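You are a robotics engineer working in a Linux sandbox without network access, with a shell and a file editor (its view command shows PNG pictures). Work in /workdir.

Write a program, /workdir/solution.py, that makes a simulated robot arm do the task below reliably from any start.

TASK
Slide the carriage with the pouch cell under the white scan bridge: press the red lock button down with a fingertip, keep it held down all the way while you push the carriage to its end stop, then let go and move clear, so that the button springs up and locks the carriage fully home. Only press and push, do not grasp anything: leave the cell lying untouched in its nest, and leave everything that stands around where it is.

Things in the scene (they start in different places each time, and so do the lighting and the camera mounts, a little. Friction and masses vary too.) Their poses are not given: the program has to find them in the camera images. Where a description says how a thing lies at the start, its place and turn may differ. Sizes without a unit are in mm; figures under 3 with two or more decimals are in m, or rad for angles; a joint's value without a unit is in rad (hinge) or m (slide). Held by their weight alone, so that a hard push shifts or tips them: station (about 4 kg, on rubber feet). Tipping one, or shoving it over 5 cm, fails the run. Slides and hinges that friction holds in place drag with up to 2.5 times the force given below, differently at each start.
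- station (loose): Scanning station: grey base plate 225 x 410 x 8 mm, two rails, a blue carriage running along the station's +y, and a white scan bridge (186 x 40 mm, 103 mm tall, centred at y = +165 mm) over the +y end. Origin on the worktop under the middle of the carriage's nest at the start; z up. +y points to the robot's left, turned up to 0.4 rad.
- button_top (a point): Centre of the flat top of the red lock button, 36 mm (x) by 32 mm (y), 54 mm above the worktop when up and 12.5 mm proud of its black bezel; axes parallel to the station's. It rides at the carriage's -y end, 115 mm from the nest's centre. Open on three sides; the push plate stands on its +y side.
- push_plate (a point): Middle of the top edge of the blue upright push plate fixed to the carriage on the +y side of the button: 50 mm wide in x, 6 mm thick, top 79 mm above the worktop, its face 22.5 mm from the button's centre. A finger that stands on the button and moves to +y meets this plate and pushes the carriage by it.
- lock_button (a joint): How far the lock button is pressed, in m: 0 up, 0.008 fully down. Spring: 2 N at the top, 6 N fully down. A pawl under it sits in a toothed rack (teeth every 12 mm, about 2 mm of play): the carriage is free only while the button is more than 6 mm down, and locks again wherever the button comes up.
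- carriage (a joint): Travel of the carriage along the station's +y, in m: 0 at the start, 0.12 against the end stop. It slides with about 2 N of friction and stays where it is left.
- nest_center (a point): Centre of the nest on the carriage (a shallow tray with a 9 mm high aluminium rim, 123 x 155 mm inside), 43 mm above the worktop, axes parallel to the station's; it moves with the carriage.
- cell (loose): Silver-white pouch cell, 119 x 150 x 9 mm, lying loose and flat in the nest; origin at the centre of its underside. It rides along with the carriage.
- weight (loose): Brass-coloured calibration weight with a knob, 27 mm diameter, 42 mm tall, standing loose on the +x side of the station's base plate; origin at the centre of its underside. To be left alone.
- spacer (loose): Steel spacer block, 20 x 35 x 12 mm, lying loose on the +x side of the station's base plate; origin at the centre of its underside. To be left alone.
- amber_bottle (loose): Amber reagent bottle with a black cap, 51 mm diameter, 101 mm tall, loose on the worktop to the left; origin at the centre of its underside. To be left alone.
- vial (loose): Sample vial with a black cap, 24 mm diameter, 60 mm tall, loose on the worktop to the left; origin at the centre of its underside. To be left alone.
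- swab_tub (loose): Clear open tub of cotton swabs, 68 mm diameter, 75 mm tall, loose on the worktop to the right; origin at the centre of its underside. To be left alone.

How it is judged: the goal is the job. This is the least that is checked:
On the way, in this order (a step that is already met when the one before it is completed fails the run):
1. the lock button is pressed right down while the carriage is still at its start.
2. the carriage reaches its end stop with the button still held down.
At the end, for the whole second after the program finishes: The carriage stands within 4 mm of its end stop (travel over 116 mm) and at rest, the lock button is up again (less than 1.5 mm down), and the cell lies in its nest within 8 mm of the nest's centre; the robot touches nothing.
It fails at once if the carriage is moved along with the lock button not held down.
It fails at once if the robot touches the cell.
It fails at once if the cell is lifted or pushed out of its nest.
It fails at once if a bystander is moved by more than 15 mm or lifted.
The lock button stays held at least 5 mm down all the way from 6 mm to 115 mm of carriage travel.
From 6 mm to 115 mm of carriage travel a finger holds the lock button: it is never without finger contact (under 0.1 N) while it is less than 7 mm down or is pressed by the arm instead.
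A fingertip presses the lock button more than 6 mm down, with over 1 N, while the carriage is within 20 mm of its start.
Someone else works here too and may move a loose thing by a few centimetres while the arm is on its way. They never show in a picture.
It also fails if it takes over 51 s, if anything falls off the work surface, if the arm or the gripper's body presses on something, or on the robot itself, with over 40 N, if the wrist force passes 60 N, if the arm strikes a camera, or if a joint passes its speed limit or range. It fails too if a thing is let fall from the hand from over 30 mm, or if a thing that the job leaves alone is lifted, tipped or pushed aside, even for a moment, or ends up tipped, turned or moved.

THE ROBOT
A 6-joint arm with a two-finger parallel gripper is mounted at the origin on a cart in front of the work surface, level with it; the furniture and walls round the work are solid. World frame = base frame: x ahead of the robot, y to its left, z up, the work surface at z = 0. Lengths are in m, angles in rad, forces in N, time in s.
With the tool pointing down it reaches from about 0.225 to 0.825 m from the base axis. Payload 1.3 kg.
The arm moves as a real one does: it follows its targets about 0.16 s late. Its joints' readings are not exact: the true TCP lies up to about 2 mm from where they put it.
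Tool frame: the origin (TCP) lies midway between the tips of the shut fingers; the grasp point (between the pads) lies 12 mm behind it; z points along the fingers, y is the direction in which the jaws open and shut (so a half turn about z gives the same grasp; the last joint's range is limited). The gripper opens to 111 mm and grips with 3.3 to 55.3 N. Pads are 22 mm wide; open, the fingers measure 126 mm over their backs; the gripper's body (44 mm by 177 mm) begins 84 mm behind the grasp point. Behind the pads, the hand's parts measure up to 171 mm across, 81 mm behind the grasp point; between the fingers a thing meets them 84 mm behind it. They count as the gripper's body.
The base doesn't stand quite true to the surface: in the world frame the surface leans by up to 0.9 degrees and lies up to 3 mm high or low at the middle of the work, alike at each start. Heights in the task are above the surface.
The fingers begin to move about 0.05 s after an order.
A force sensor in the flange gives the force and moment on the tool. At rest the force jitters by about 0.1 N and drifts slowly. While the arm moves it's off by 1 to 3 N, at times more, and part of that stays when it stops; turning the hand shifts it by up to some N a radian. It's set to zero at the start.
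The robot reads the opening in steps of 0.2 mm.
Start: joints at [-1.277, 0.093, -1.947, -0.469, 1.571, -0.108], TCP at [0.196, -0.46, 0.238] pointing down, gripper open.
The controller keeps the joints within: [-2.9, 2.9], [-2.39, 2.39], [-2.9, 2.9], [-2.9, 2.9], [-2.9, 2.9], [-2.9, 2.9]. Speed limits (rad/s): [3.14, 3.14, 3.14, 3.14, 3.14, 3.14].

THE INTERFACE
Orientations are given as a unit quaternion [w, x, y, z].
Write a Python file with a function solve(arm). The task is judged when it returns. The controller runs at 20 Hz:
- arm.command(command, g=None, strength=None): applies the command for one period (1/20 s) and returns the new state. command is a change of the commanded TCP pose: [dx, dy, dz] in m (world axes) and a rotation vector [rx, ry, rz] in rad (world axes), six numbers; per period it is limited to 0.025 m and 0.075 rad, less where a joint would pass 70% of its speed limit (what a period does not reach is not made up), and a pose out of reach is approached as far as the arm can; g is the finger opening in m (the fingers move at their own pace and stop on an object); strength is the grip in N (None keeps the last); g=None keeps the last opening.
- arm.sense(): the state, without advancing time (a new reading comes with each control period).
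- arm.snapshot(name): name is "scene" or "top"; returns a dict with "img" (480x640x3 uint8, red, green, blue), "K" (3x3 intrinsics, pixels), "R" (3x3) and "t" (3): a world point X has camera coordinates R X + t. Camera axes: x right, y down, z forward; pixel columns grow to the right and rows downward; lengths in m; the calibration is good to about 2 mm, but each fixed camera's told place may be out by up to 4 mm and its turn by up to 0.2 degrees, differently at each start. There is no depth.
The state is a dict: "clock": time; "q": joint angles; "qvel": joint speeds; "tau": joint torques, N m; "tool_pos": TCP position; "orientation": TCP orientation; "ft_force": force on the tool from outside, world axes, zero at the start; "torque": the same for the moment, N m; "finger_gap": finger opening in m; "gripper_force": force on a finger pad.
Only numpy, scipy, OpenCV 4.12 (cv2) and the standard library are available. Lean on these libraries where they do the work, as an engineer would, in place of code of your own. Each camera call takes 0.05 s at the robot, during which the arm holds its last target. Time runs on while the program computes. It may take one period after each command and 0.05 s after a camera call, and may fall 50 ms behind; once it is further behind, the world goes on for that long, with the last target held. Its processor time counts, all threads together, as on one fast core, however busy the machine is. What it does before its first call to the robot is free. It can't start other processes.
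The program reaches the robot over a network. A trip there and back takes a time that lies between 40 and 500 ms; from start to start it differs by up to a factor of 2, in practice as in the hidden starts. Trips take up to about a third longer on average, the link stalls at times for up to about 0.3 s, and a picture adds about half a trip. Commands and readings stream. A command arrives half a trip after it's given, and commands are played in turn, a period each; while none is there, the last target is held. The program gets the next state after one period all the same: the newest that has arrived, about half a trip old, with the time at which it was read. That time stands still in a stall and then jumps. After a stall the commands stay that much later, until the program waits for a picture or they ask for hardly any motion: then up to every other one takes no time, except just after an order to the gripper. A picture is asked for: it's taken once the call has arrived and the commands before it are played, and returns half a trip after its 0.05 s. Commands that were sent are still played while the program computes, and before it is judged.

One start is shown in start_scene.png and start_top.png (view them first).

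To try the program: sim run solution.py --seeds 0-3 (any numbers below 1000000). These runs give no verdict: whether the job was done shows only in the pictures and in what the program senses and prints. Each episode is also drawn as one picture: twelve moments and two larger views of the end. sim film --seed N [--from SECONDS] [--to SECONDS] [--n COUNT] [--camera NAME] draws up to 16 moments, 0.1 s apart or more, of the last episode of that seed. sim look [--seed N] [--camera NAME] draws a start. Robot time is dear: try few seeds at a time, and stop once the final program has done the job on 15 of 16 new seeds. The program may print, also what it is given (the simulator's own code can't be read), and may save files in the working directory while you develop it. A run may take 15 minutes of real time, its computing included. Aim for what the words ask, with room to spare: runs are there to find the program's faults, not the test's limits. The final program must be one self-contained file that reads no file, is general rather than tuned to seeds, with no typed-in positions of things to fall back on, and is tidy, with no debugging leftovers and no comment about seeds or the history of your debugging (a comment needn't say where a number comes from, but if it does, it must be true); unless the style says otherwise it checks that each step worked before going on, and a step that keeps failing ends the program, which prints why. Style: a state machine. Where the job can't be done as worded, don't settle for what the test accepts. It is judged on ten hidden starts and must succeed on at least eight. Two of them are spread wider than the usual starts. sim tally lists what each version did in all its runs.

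View /workdir/start_scene.png

View /workdir/start_top.png

```bash
cd /workdir; ls -la; sim --help; nproc; python3 -c "import sys; print(sys.version)"
```

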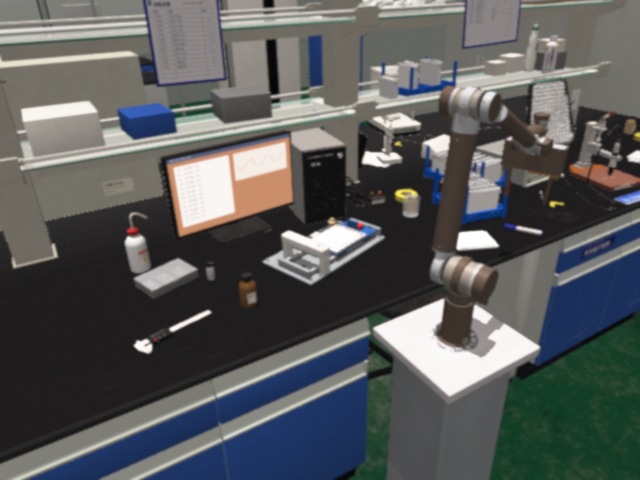

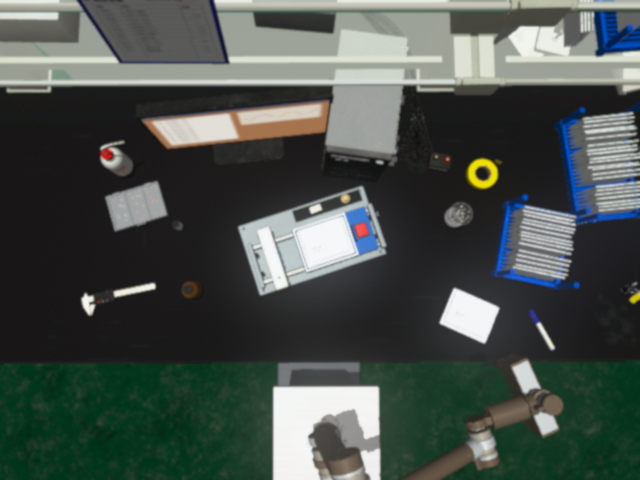

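```text
total 728
drwxr-xr-x  3 agent agent   4096 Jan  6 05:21 .
drwxr-xr-x 23 root  root    4096 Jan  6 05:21 ..
drwxr-xr-x  2 agent agent   4096 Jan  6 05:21 pics
-rw-r--r--  1 agent agent 396550 Jan  1  1970 start_scene.png
-rw-r--r--  1 agent agent 335155 Jan  1  1970 start_top.png
usage: sim [-h] {run,look,film,tally} ...

positional arguments:
  {run,look,film,tally}

options:
  -h, --help            show this help message and exit
4
3.13.15 (main, Aug  5 2026, 12:25:43) [GCC 15.3.0]
```

```bash
cd /workdir; for c in run look film tally; do sim $c --help; done; ls pics
cat > grab.py <<'E'
import numpy as np, pickle, time, os
def solve(arm):
    s=arm.sense(); print(s)
    d={}
    for n in ("top","scene"):
        d[n]=arm.snapshot(n); print(arm.sense()['clock'])
        d[n+'2']=arm.snapshot(n)
        print({k:v for k,v in d[n].items() if k!='img'})
    os.makedirs('/workdir/data',exist_ok=True)
    i=len(os.listdir('/workdir/data'))
    pickle.dump(d,open('/workdir/data/g%d_%d.pkl'%(i,int(d['top']['img'].sum())),'wb'))
E
sim run grab.py --seeds 0-3; ls data pics
```

```text
usage: sim run [-h] [--seeds SEEDS] [--film] program

positional arguments:
  program

options:
  -h, --help     show this help message and exit
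  --seeds SEEDS
  --film
usage: sim look [-h] [--seed SEED] [--camera CAMERA]

options:
  -h, --help       show this help message and exit
  --seed SEED
  --camera CAMERA
usage: sim film [-h] [--seed SEED] [--from START] [--to STOP] [--n N]
                [--camera CAMERA]

options:
  -h, --help       show this help message and exit
  --seed SEED
  --from START
  --to STOP
  --n N
  --camera CAMERA
usage: sim tally [-h] [program]

positional arguments:
  program

options:
  -h, --help  show this help message and exit
seed 0: ran (2.06 s)
  peaks (forces smoothed over 0.04 s; joint_speed as a share of its limit): {'wrist_N': 1.81, 'joint_speed': 0.02}
  printed:
    {'clock': 0.0, 'q': array([-1.27234627,  0.10396849, -1.95388883, -0.45939589,  1.5714537 ,
           -0.10763423]), 'qvel': array([ 0.00459047, -0.03990219,  0.05159983, -0.06617924, -0.00792494,
           -0.00090295]), 'tau': array([-8.13439860e-02, -1.04919495e+01,  8.11300823e+00, -1.84678198e+00,
           -3.08110823e-03,  6.89431936e-03]), 'tool_pos': array([ 0.19632301, -0.45503155,  0.22840669]), 'orientation': array([-0.00905802,  0.83508673, -0.54994429, -0.01045885]), 'ft_force': array([0., 0., 0.]), 'torque': array([-5.31191242e-05, -7.47403048e-04,  4.52111877e-04]), 'gripper_force': 0.0, 'finger_gap': 0.111042}
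    0.15
    {'K': array([[548.50809994,   0.        , 304.42573668],
           [  0.        , 548.50809994, 238.33033889],
           [  0.        ,   0.        ,   1.        ]]), 'R': array([[ 0.00410349, -0.9998963 , -0.01380388],
           [-0.99568693, -0.00280598, -0.09273439],
           [ 0.09268604,  0.01412488, -0.99559519]]), 't': array([0.07744051, 0.59299405, 1.63599574])}
    0.525
    {'K': array([[495.26501172,   0.        , 320.90523389],
           [  0.        , 495.26501172, 234.46904927],
           [  0.        ,   0.        ,   1.        ]]), 'R': array([[-0.52750412, -0.84865041, -0.03913934],
           [-0.3713295 ,  0.2717578 , -0.88784126],
           [ 0.76410327, -0.45380634, -0.45848229]]), 't': array([0.33553522, 0.25770883, 1.31131239])}
seed 1: ran (2.49 s)
  peaks (forces smoothed over 0.04 s; joint_speed as a share of its limit): {'wrist_N': 1.81, 'joint_speed': 0.02}
  printed:
    {'clock': 0.0, 'q': array([-1.27234077,  0.10397352, -1.9538965 , -0.45940136,  1.57145526,
           -0.10761969]), 'qvel': array([ 0.00365571, -0.03924325,  0.0517992 , -0.06567292, -0.00532382,
            0.0002765 ]), 'tau': array([ -0.07760963, -10.51453119,   8.12153133,  -1.84422458,
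             0.01594836,   0.01604248]), 'tool_pos': array([ 0.19632538, -0.45502884,  0.22840159]), 'orientation': array([-0.00906082,  0.83508419, -0.54994805, -0.01046123]), 'ft_force': array([0., 0., 0.]), 'torque': array([0.00866283, 0.00577488, 0.00326425]), 'gripper_force': 0.0, 'finger_gap': 0.111042}
    0.2167
    {'K': array([[548.50809994,   0.        , 304.42573668],
           [  0.        , 548.50809994, 238.33033889],
           [  0.        ,   0.        ,   1.        ]]), 'R': array([[-0.01934461, -0.9997544 , -0.01081278],
           [-0.99718405,  0.02007636, -0.07225584],
           [ 0.07245517,  0.00938457, -0.99732752]]), 't': array([0.07128827, 0.56012132, 1.64493431])}
    0.8083
    {'K': array([[495.26501172,   0.        , 320.90523389],
           [  0.        , 495.26501172, 234.46904927],
           [  0.        ,   0.        ,   1.        ]]), 'R': array([[-0.50370878, -0.86367306, -0.01860952],
           [-0.38690553,  0.24480575, -0.88902995],
           [ 0.77238693, -0.44061207, -0.45747069]]), 't': array([0.37085223, 0.27509706, 1.30404404])}
seed 2: ran (2.04 s)
  peaks (forces smoothed over 0.04 s; joint_speed as a share of its limit): {'wrist_N': 1.81, 'joint_speed': 0.02}
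  printed:
    {'clock': 0.0, 'q': array([-1.27233337,  0.10397371, -1.95389296, -0.4593964 ,  1.57144927,
           -0.10761528]), 'qvel': array([ 0.00348715, -0.0400872 ,  0.05381307, -0.06512896, -0.0059788 ,
           -0.00189688]), 'tau': array([-8.12821224e-02, -1.05297108e+01,  8.11233525e+00, -1.84712528e+00,
           -1.51853364e-03, -1.23985701e-02]), 'tool_pos': array([ 0.19632753, -0.455028  ,  0.22840233]), 'orientation': array([-0.00905897,  0.83508503, -0.54994676, -0.01046381]), 'ft_force': array([0., 0., 0.]), 'torque': array([-0.00013298,  0.00125852,  0.00094904]), 'gripper_force': 0.0, 'finger_gap': 0.111042}
    0.1417
    {'K': array([[548.50809994,   0.        , 304.42573668],
           [  0.        , 548.50809994, 238.33033889],
           [  0.        ,   0.        ,   1.        ]]), 'R': array([[-0.0290254 , -0.99937393, -0.02023034],
           [-0.99554332,  0.03071905, -0.08916191],
           [ 0.08972755,  0.01755222, -0.99581167]]), 't': array([0.08448871, 0.5744801 , 1.66231843])}
    0.5167
    {'K': array([[495.26501172,   0.        , 320.90523389],
           [  0.        , 495.26501172, 234.46904927],
           [  0.        ,   0.        ,   1.        ]]), 'R': array([[-0.50809593, -0.86121774, -0.0119383 ],
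           [-0.39149737,  0.24327498, -0.8874385 ],
           [ 0.76718207, -0.44623008, -0.46077151]]), 't': array([0.33321839, 0.27400112, 1.31638255])}
seed 3: ran (2.08 s)
  peaks (forces smoothed over 0.04 s; joint_speed as a share of its limit): {'wrist_N': 1.81, 'joint_speed': 0.02}
  printed:
    {'clock': 0.0, 'q': array([-1.2723387 ,  0.10397272, -1.95389845, -0.45939702,  1.57146265,
           -0.10762258]), 'qvel': array([ 0.00326454, -0.03880616,  0.05310142, -0.06485988, -0.00706488,
           -0.00157945]), 'tau': array([-9.56952327e-02, -1.05552141e+01,  8.10845567e+00, -1.82780540e+00,
            6.60770619e-03, -2.46349254e-03]), 'tool_pos': array([ 0.19632738, -0.45502626,  0.22840044]), 'orientation': array([-0.00906542,  0.8350855 , -0.549946  , -0.01046099]), 'ft_force': array([0., 0., 0.]), 'torque': array([-0.00681976,  0.00106816,  0.00519888]), 'gripper_force': 0.0, 'finger_gap': 0.111042}
    0.15
    {'K': array([[548.50809994,   0.        , 304.42573668],
           [  0.        , 548.50809994, 238.33033889],
           [  0.        ,   0.        ,   1.        ]]), 'R': array([[-0.01254851, -0.99974195, -0.01893592],
           [-0.99682213,  0.0139972 , -0.07842012],
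           [ 0.07866494,  0.01789169, -0.99674055]]), 't': array([0.0749127 , 0.57238623, 1.66275661])}
    0.5417
    {'K': array([[495.26501172,   0.        , 320.90523389],
           [  0.        , 495.26501172, 234.46904927],
           [  0.        ,   0.        ,   1.        ]]), 'R': array([[-0.49356019, -0.86967833,  0.00761205],
           [-0.40022569,  0.21934826, -0.88977848],
           [ 0.77215136, -0.44220578, -0.45632918]]), 't': array([0.34808472, 0.29386768, 1.31301454])}
4 run
data:
g0_67765654.pkl
g1_69086997.pkl
g2_71591540.pkl
g3_68811906.pkl

pics:
```

```bash
cd /workdir; cat > crop.py <<'E'
import pickle,glob,cv2,numpy as np
rows=[]
for f in sorted(glob.glob('data/g*.pkl')):
    d=pickle.load(open(f,'rb')); r=[]
    print(np.abs(d['top']['img'].astype(float)-d['top2']['img']).std())
    for n,w in(('top',200),('scene',160)):
        c=d[n]; p=c['K']@(c['R']@[0.55,0.03,0.03]+c['t']); u,v=(p[:2]/p[2]).astype(int)
        h=int(w*.35)
        r.append(cv2.resize(c['img'][v-h:v+h,u-w//2:u+w//2,::-1],(900,630),interpolation=cv2.INTER_CUBIC))
    rows.append(np.hstack(r))
cv2.imwrite('a.png',np.vstack(rows[:2]));cv2.imwrite('b.png',np.vstack(rows[2:4]))
E
python3 crop.py; sim look --seed 5; sim look --seed 5 --camera xx; ls pics; python3 -c "import matplotlib"
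```

View /workdir/a.png

View /workdir/b.png

```text
1.0498491399614382
0.9446678303036358
0.6510679218338729
0.9544606584126037
picture: /workdir/pics/look_1.png
look_1.png
refused: cameras: scene, top
Traceback (most recent call last):
  File "<string>", line 1, in <module>
    import matplotlib
ModuleNotFoundError: No module named 'matplotlib'
```

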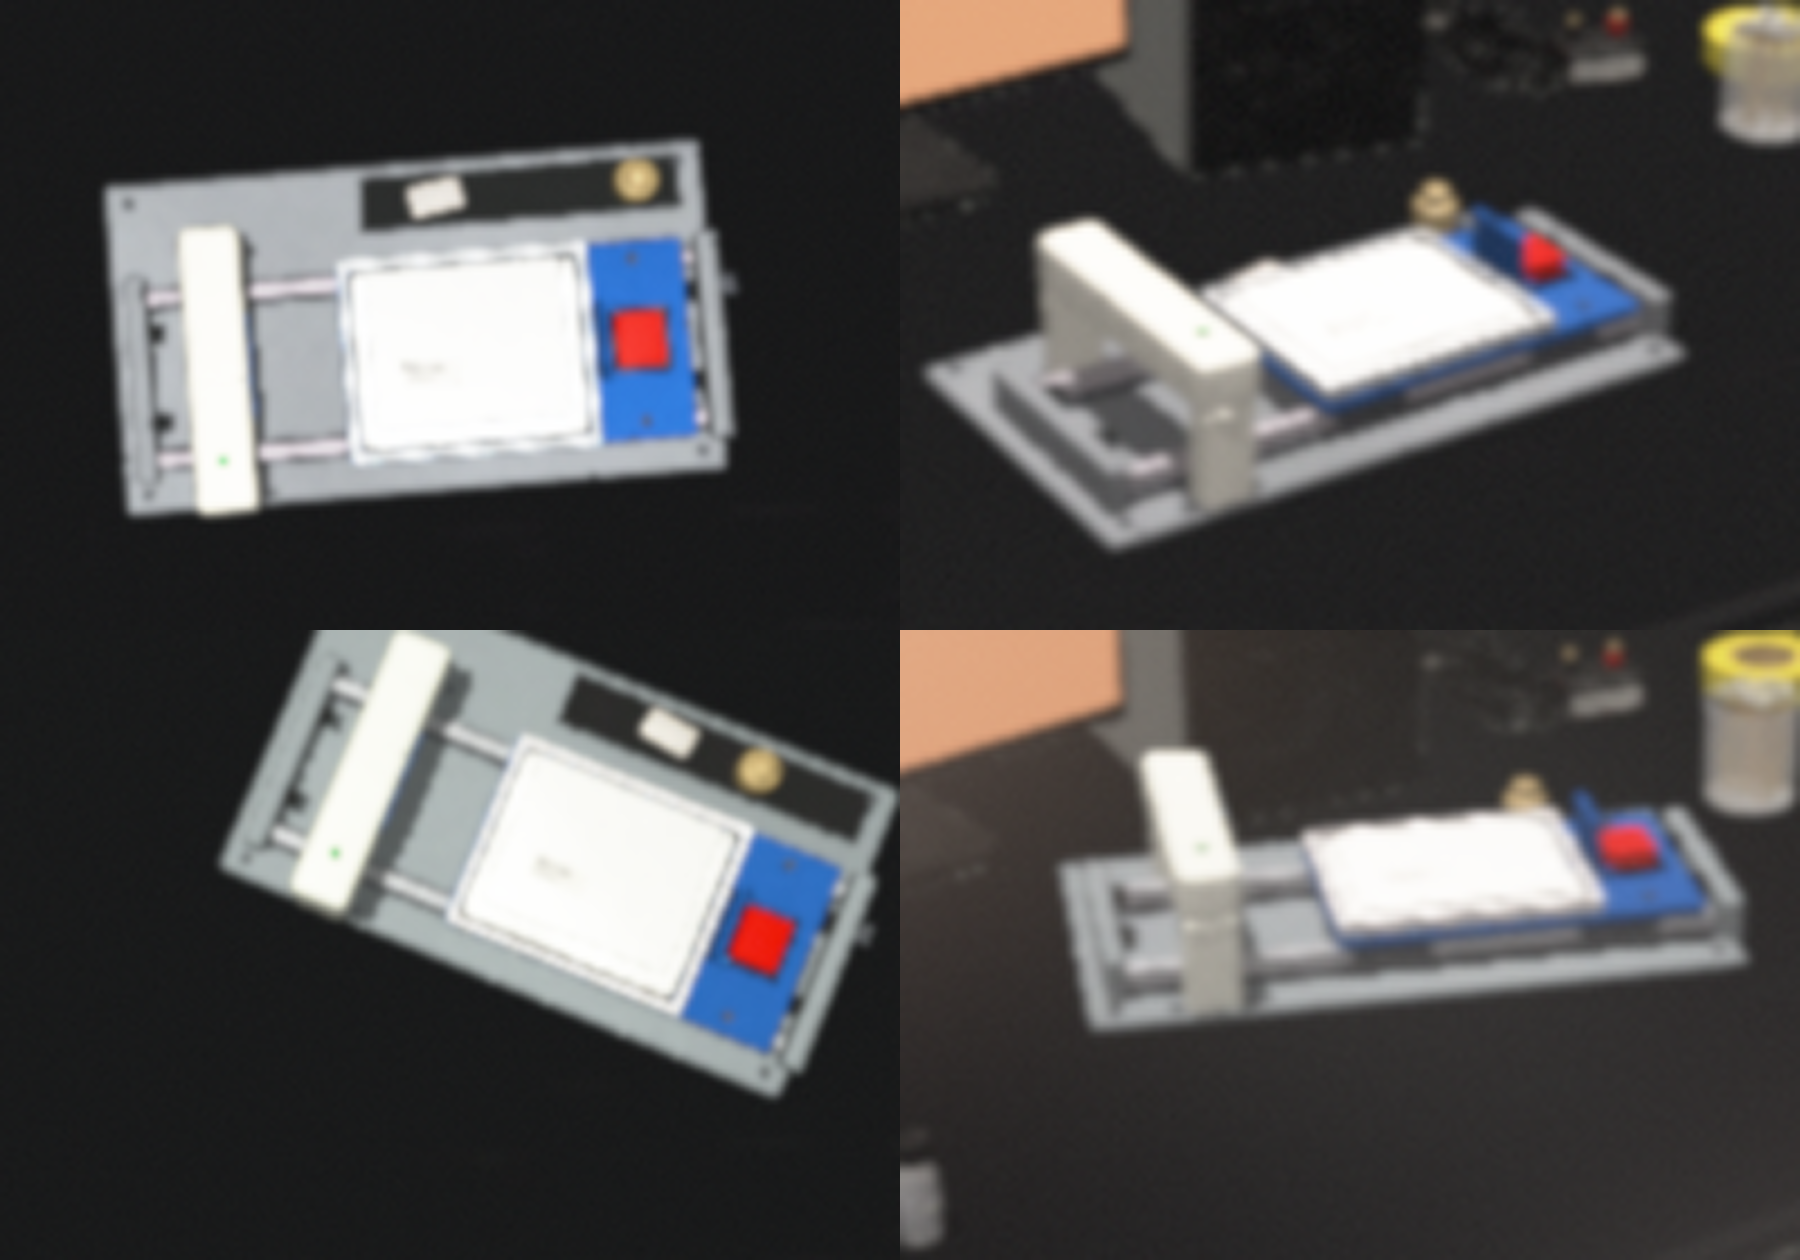

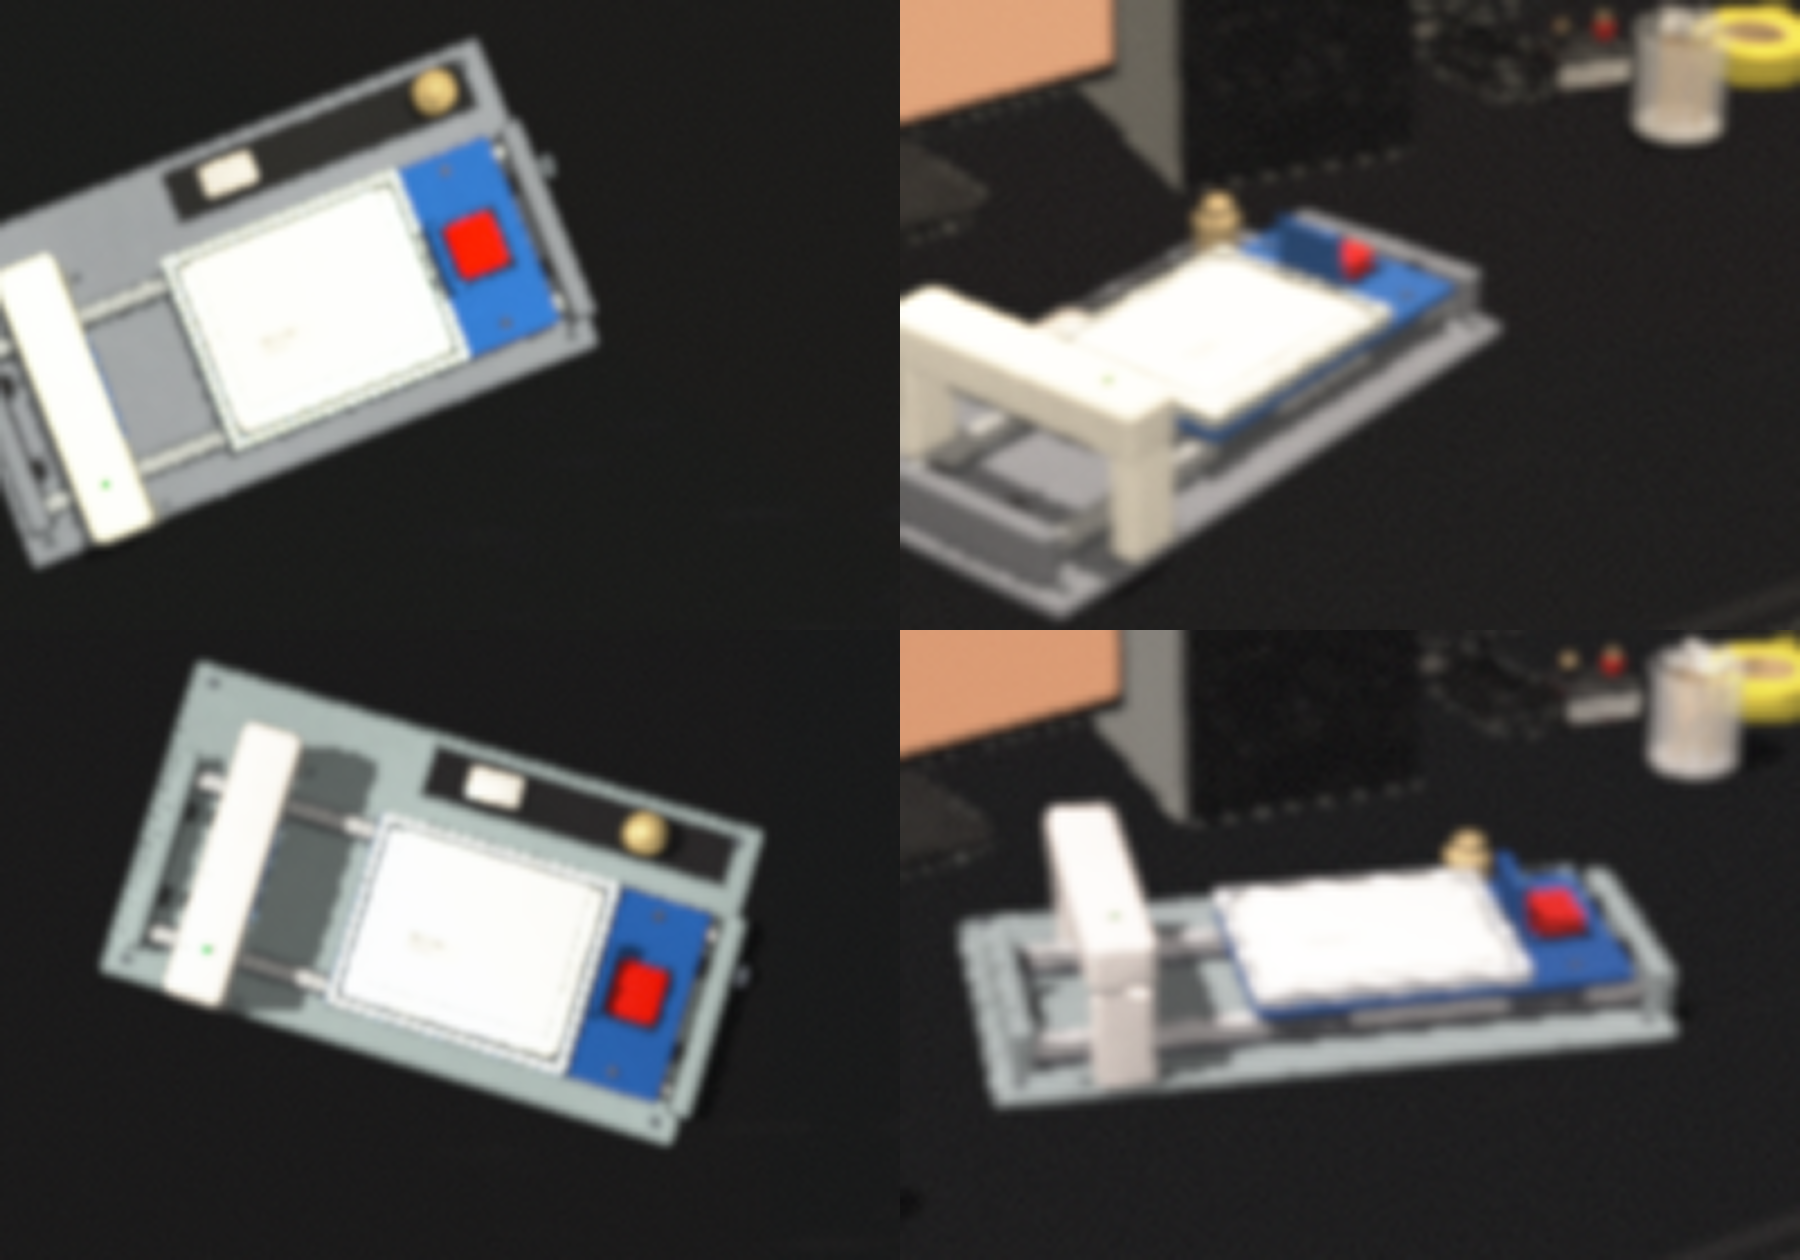

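```bash
cd /workdir; cat > rect.py <<'E'
import pickle,glob,cv2,numpy as np
def back(c,uv,z):
    o=-c['R'].T@c['t']; d=np.c_[np.atleast_2d(uv),np.ones(len(np.atleast_2d(uv)))]@np.linalg.inv(c['K']).T@c['R']
    return o+d*((z-o[2])/d[:,2])[:,None]
def proj(c,P):
    p=(P@c['R'].T+c['t'])@c['K'].T; return p[...,:2]/p[...,2:]
out=[]
for f in sorted(glob.glob('data/g*.pkl')):
    d=pickle.load(open(f,'rb')); c=d['top']; im=c['img'].astype(int)
    red=((im[...,0]-np.maximum(im[...,1],im[...,2]))>110).astype(np.uint8)
    n,l,s,ce=cv2.connectedComponentsWithStats(red); i=1+np.argmax(s[1:,4]); b=back(c,ce[i],.054)[0]
    n,l,s,ce2=cv2.connectedComponentsWithStats((im.mean(2)>85).astype(np.uint8)); 
    u,v=proj(c,b+[0,.1,0]).astype(int); pts=back(c,np.argwhere(l==l[v,u])[:,::-1],.008)[:,:2]
    (cx,cy),(w,h),a=cv2.minAreaRect((pts*1000).astype(np.float32)); yaw=np.radians((a+45)%90-45)
    print(b,yaw,w,h,-c['R'].T@c['t'],-d['scene']['R'].T@d['scene']['t'])
    R=np.array([[np.cos(yaw),-np.sin(yaw)],[np.sin(yaw),np.cos(yaw)]]); o=b[:2]+R@[0,.115]
    X,Y=np.meshgrid(np.arange(160,-120,-.5),np.arange(280,-200,-.5),indexing='ij')
    P=np.dstack([np.dstack([X,Y])/1000@R.T+o,np.full(X.shape,.008)]); m=proj(c,P).astype(np.float32)
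    r=cv2.remap(c['img'][...,::-1].copy(),m[...,0],m[...,1],cv2.INTER_CUBIC)
    for x in range(-100,160,50): cv2.line(r,(0,(160-x)*2),(960,(160-x)*2),(0,255,0),1)
    for y in range(-150,280,50): cv2.line(r,((280-y)*2,0),((280-y)*2,560),(0,255,0),1)
    out.append(r)
cv2.imwrite('a.png',np.vstack([np.hstack(out[:2]),np.hstack(out[2:])]))
c=d['scene']; cv2.imwrite('b.png',np.hstack([cv2.resize(d[n]['img'][...,::-1],None,fx=1.5,fy=1.5) for n in('top','scene')]))
u,v=proj(c,np.array([0.55,0.03,0.03])).astype(int)
print(back(c,[[u-80+(1188-900)/5.625,v-56+(825-630)/5.625],[u-80+(1425-900)/5.625,v-56+(790-630)/5.625]],0))
E
python3 rect.py; python3 -c "
import cv2;print(cv2.imread('pics/look_1.png').shape)"
```

View /workdir/a.png

View /workdir/pics/look_1.png

```text
[ 0.53418982 -0.09354475  0.054     ] 0.06787749305334112 233.38722229003906 426.81488037109375 [0.44070666 0.03713205 1.70364207] [-0.72443181  0.81888499  0.85799435]
[ 0.55515036 -0.17179553  0.054     ] -0.3923398212676725 426.4386291503906 229.10906982421875 [0.43848467 0.05598817 1.68484942] [-0.72928698  0.80979959  0.84315067]
[0.59805037 0.01425192 0.054     ] 0.3562940024924772 231.26336669921875 428.1258239746094 [0.44073909 0.04458857 1.68178111] [-0.71398847  0.82752728  0.84803283]
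[ 0.51571385 -0.09151853  0.054     ] -0.32660927713899074 420.57489013671875 230.9963836669922 [0.42521638 0.03761096 1.70828708] [-0.73332747  0.80772546  0.85368878]
[[ 0.81179887  0.00650816  0.        ]
 [ 0.7722316  -0.16359786  0.        ]]
(480, 640, 3)
```

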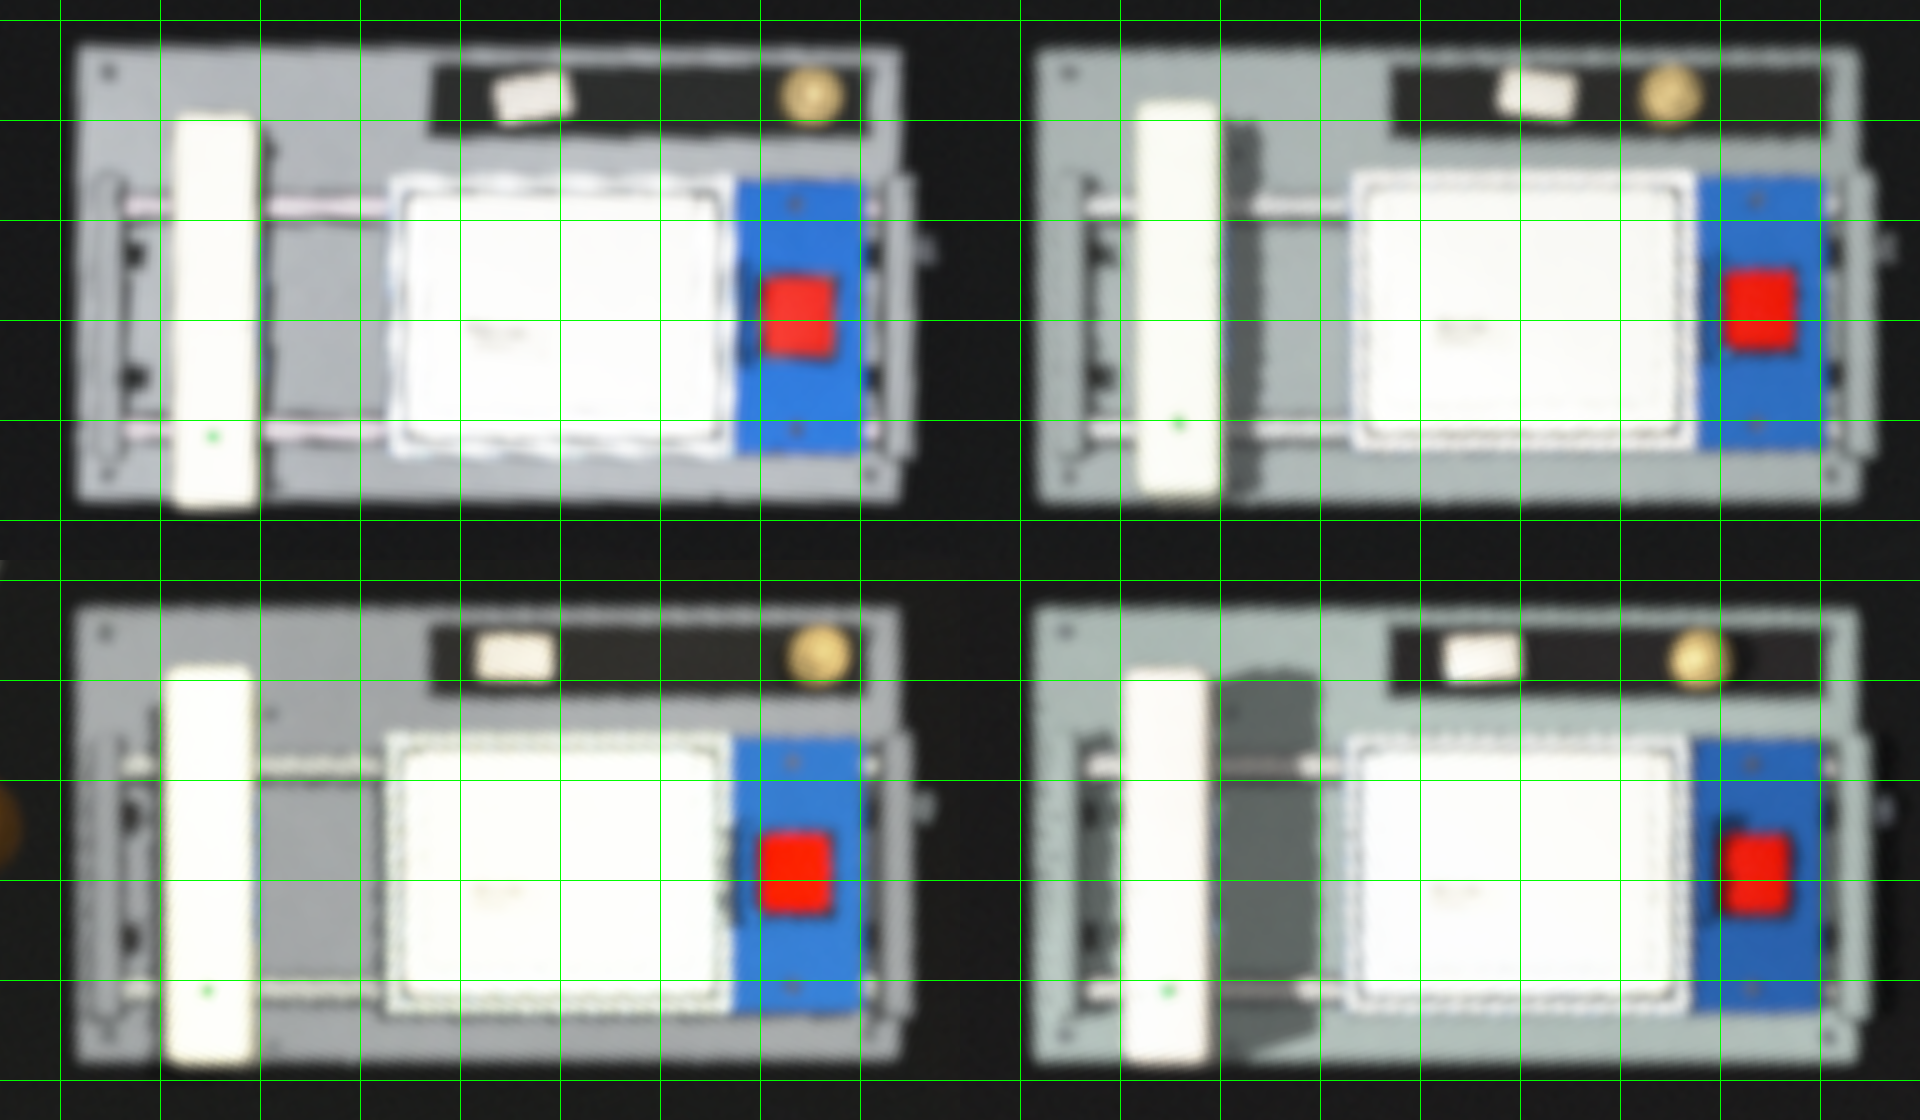

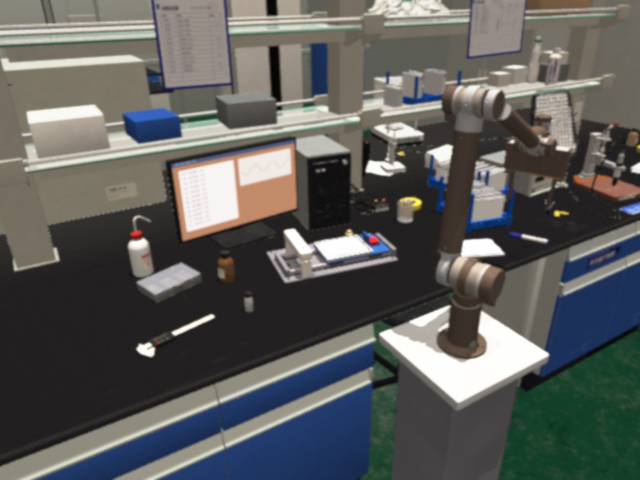

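```bash
cd /workdir; cat > vision.py <<'E'
from dataclasses import dataclass

import cv2
import numpy as np
from scipy.ndimage import map_coordinates
from scipy.optimize import least_squares
from scipy.spatial.transform import Rotation

# ---------------------------------------------------------------- the station, in its own frame

BUTTON_Y, BUTTON_Z = -0.115, 0.054
BUTTON_AREA = 0.036 * 0.032
BUTTON_STROKE = 0.008
PUSH_PLATE_Z = 0.079
TRAVEL = 0.120

# Rectangles seen from above: x range, y range, height, +1 if brighter than their surroundings.
BASE_PLATE = ((-0.090, 0.135), (-0.170, 0.240), 0.008, 1)
BLACK_MAT = ((0.092, 0.128), (-0.155, 0.065), 0.008, -1)
BRIDGE_TOP = ((-0.093, 0.093), (0.145, 0.185), 0.103, 1)


class StepFailed(Exception):
    """A step did not have the effect it should have had."""


@dataclass
class Station:
    """Pose of the station on the worktop."""
    x: float
    y: float
    yaw: float

    @property
    def axes(self):
        return Rotation.from_euler("z", self.yaw).as_matrix()

    def to_world(self, points):
        return np.asarray(points) @ self.axes.T + [self.x, self.y, 0.0]

    def to_local(self, points):
        return (np.asarray(points) - [self.x, self.y, 0.0]) @ self.axes


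# ---------------------------------------------------------------- vision

def project(view, points):
    """Pixel (column, row) of world points."""
    p = (points @ view["R"].T + view["t"]) @ view["K"].T
    return p[..., :2] / p[..., 2:]


def resample(view, image, points):
    """The image's values at a 2-D array of world points."""
    pixels = project(view, points).astype(np.float32)
    return cv2.remap(image, pixels, None, cv2.INTER_LINEAR)


def plane_grid(xs, ys, z):
    return np.stack(np.broadcast_arrays(xs[:, None], ys[None, :], z), axis=-1)


def outline(*rectangles, spacing=0.005):
    """Points along the rectangles' sides, and at each the direction from dark to bright."""
    points, normals = [], []
    for xs, ys, z, sign in rectangles:
        for inward, x, y in zip((1, -1), xs, ys):
            for along in np.arange(ys[0] + spacing, ys[1] - spacing / 2, spacing):
                points.append((x, along, z))
                normals.append((inward * sign, 0, 0))
            for along in np.arange(xs[0] + spacing, xs[1] - spacing / 2, spacing):
                points.append((along, y, z))
                normals.append((0, inward * sign, 0))
    return np.array(points), np.array(normals, float)


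def search_station(view, grey):
    """Rough pose: correlate the base plate's edge directions with those in the arm's reach."""
    cell, half = 0.004, 72
    xs, ys = np.arange(0.0, 1.1, cell), np.arange(-0.7, 0.7, cell)
    flat = cv2.GaussianBlur(resample(view, grey, plane_grid(xs, ys, BASE_PLATE[2])), (0, 0), 1.0)
    slope = np.dstack(np.gradient(flat))
    slope /= np.linalg.norm(slope, axis=2, keepdims=True) + 5.0
    points, normals = outline(BASE_PLATE, BLACK_MAT)
    best_score, best = -np.inf, None
    for yaw in np.arange(-0.75, 0.76, 0.03):
        turned = Station(0.0, 0.0, yaw)
        rows, cols = (np.rint(turned.to_world(points)[:, :2] / cell).astype(int) + half).T
        template = np.zeros((2 * half + 1, 2 * half + 1, 2), np.float32)
        template[rows, cols] = turned.to_world(normals)[:, :2]
        _, score, _, (col, row) = cv2.minMaxLoc(cv2.matchTemplate(slope, template, cv2.TM_CCORR))
        if score > best_score:
            best_score, best = score, Station(xs[row + half], ys[col + half], yaw)
    return best


def find_station(view):
    """Pose of the station from the top view, in which the arm may hide a part of it."""
    grey = cv2.cvtColor(view["img"], cv2.COLOR_RGB2GRAY).astype(np.float32)
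    station = search_station(view, grey)
    points, normals = outline(BASE_PLATE, BLACK_MAT, BRIDGE_TOP)
    for reach in (0.010, 0.006):
        offsets = np.arange(-reach, reach, 0.0004)
        probes = station.to_world(points[:, None] + offsets[:, None] * normals[:, None])
        profiles = map_coordinates(grey, project(view, probes).T[::-1], order=3).T
        rise = np.gradient(profiles, offsets * 1000, axis=1)
        peak = rise.argmax(axis=1)
        seen = (rise.max(axis=1) > 3.0) & (peak > 0) & (peak < len(offsets) - 1)
        edges = probes[np.arange(len(points)), peak][seen]

        def misfit(pose):
            return np.sum((Station(*pose).to_local(edges) - points[seen]) * normals[seen], axis=1)

        if seen.sum() < 50:
            raise StepFailed("the station is not in the top view")
        fit = least_squares(misfit, [station.x, station.y, station.yaw], loss="cauchy", f_scale=0.001)
        station = Station(*fit.x)
    across, along = np.abs(normals[seen][np.abs(fit.fun) < 0.002]).sum(axis=0)[:2]
    print("   fit", across, along, np.abs(normals).sum(0)[:2], np.median(np.abs(fit.fun)))#DBG
    if across < 60 or along < 40:
        raise StepFailed("too little of the station's outline is in the top view")
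    return station


def carriage_travel(view, station):
    """How far the carriage has travelled, from where the red button is on its track."""
    cell = 0.001
    xs, ys = np.arange(-0.035, 0.035, cell), BUTTON_Y + np.arange(-0.035, TRAVEL + 0.035, cell)
    rgb = resample(view, view["img"].astype(np.float32), station.to_world(plane_grid(xs, ys, BUTTON_Z)))
    redness = rgb[..., 0] - rgb[..., 1]
    rows, cols = np.nonzero(redness > max(0.5 * redness.max(), 30.0))
    if not 0.7 < len(rows) * cell ** 2 / BUTTON_AREA < 1.4:
        raise StepFailed("the red button is not in view on the carriage's track")
    print("   button x", xs[rows].mean(), len(rows) * cell ** 2 / BUTTON_AREA)#DBG
    return ys[cols].mean() - BUTTON_Y
E
cat > tv.py <<'E'
import pickle,glob,time
from vision import *
cv2.setNumThreads(1)
for f in sorted(glob.glob('data/g*.pkl')):
    d=pickle.load(open(f,'rb'))
    for n in('top','top2'):
        t=time.process_time(); s=find_station(d[n]); print(s,carriage_travel(d[n],s),time.process_time()-t)
E
python3 tv.py
```

```text
   fit 227.0 118.0 [262. 172.] 0.0008160518669201311
   button x 0.00025300171526589435 1.0121527777777777
Station(x=np.float64(0.5261508648719649), y=np.float64(0.02087251751761304), yaw=np.float64(0.06732929429210448)) 0.00033361921097771474 0.2891015109999999
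   fit 198.0 119.0 [262. 172.] 0.0007977270358981159
   button x 0.00028205128205130946 1.015625
Station(x=np.float64(0.5261297060900325), y=np.float64(0.020920214491240176), yaw=np.float64(0.0668534364590067)) 0.00026495726495728844 0.28945924199999995
   fit 199.0 108.0 [262. 172.] 0.0007684617075185418
   button x 0.0007966386554622128 1.032986111111111
Station(x=np.float64(0.5982524516025378), y=np.float64(-0.06557417670993329), yaw=np.float64(-0.3919481664980591)) 0.0005285714285714477 0.28353822800000006
   fit 216.0 109.0 [262. 172.] 0.0008056202639568633
   button x 0.0007613827993254919 1.0295138888888888
Station(x=np.float64(0.5982714159192755), y=np.float64(-0.06562714811188745), yaw=np.float64(-0.391927038739541)) 0.0005716694772344433 0.2845754300000001
   fit 197.0 100.0 [262. 172.] 0.0007859376920482108
   button x -4.149715215619579e-05 1.0668402777777777
Station(x=np.float64(0.5578615291479453), y=np.float64(0.12167097555577305), yaw=np.float64(0.35836091653880814)) 0.0004556550040683699 0.28594991999999975
   fit 190.0 100.0 [262. 172.] 0.0007695791340108504
   button x -2.605863192179592e-05 1.065972222222222
Station(x=np.float64(0.5578707525901674), y=np.float64(0.12168529528354939), yaw=np.float64(0.35815641197457776)) 0.00045195439739417753 0.28208084599999994
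   fit 213.0 121.0 [262. 172.] 0.0008056344371288743
   button x 0.0009746376811594497 0.9583333333333333
Station(x=np.float64(0.5524877906269479), y=np.float64(0.01929468918561277), yaw=np.float64(-0.3283962865798236)) -0.001911231884057965 0.2838804380000002
   fit 238.0 122.0 [262. 172.] 0.0008310974995265064
   button x 0.0009945553539020254 0.9565972222222221
Station(x=np.float64(0.5525033790795791), y=np.float64(0.019312443521817078), yaw=np.float64(-0.32844749144774377)) -0.0019174228675135907 0.2825989459999998
```

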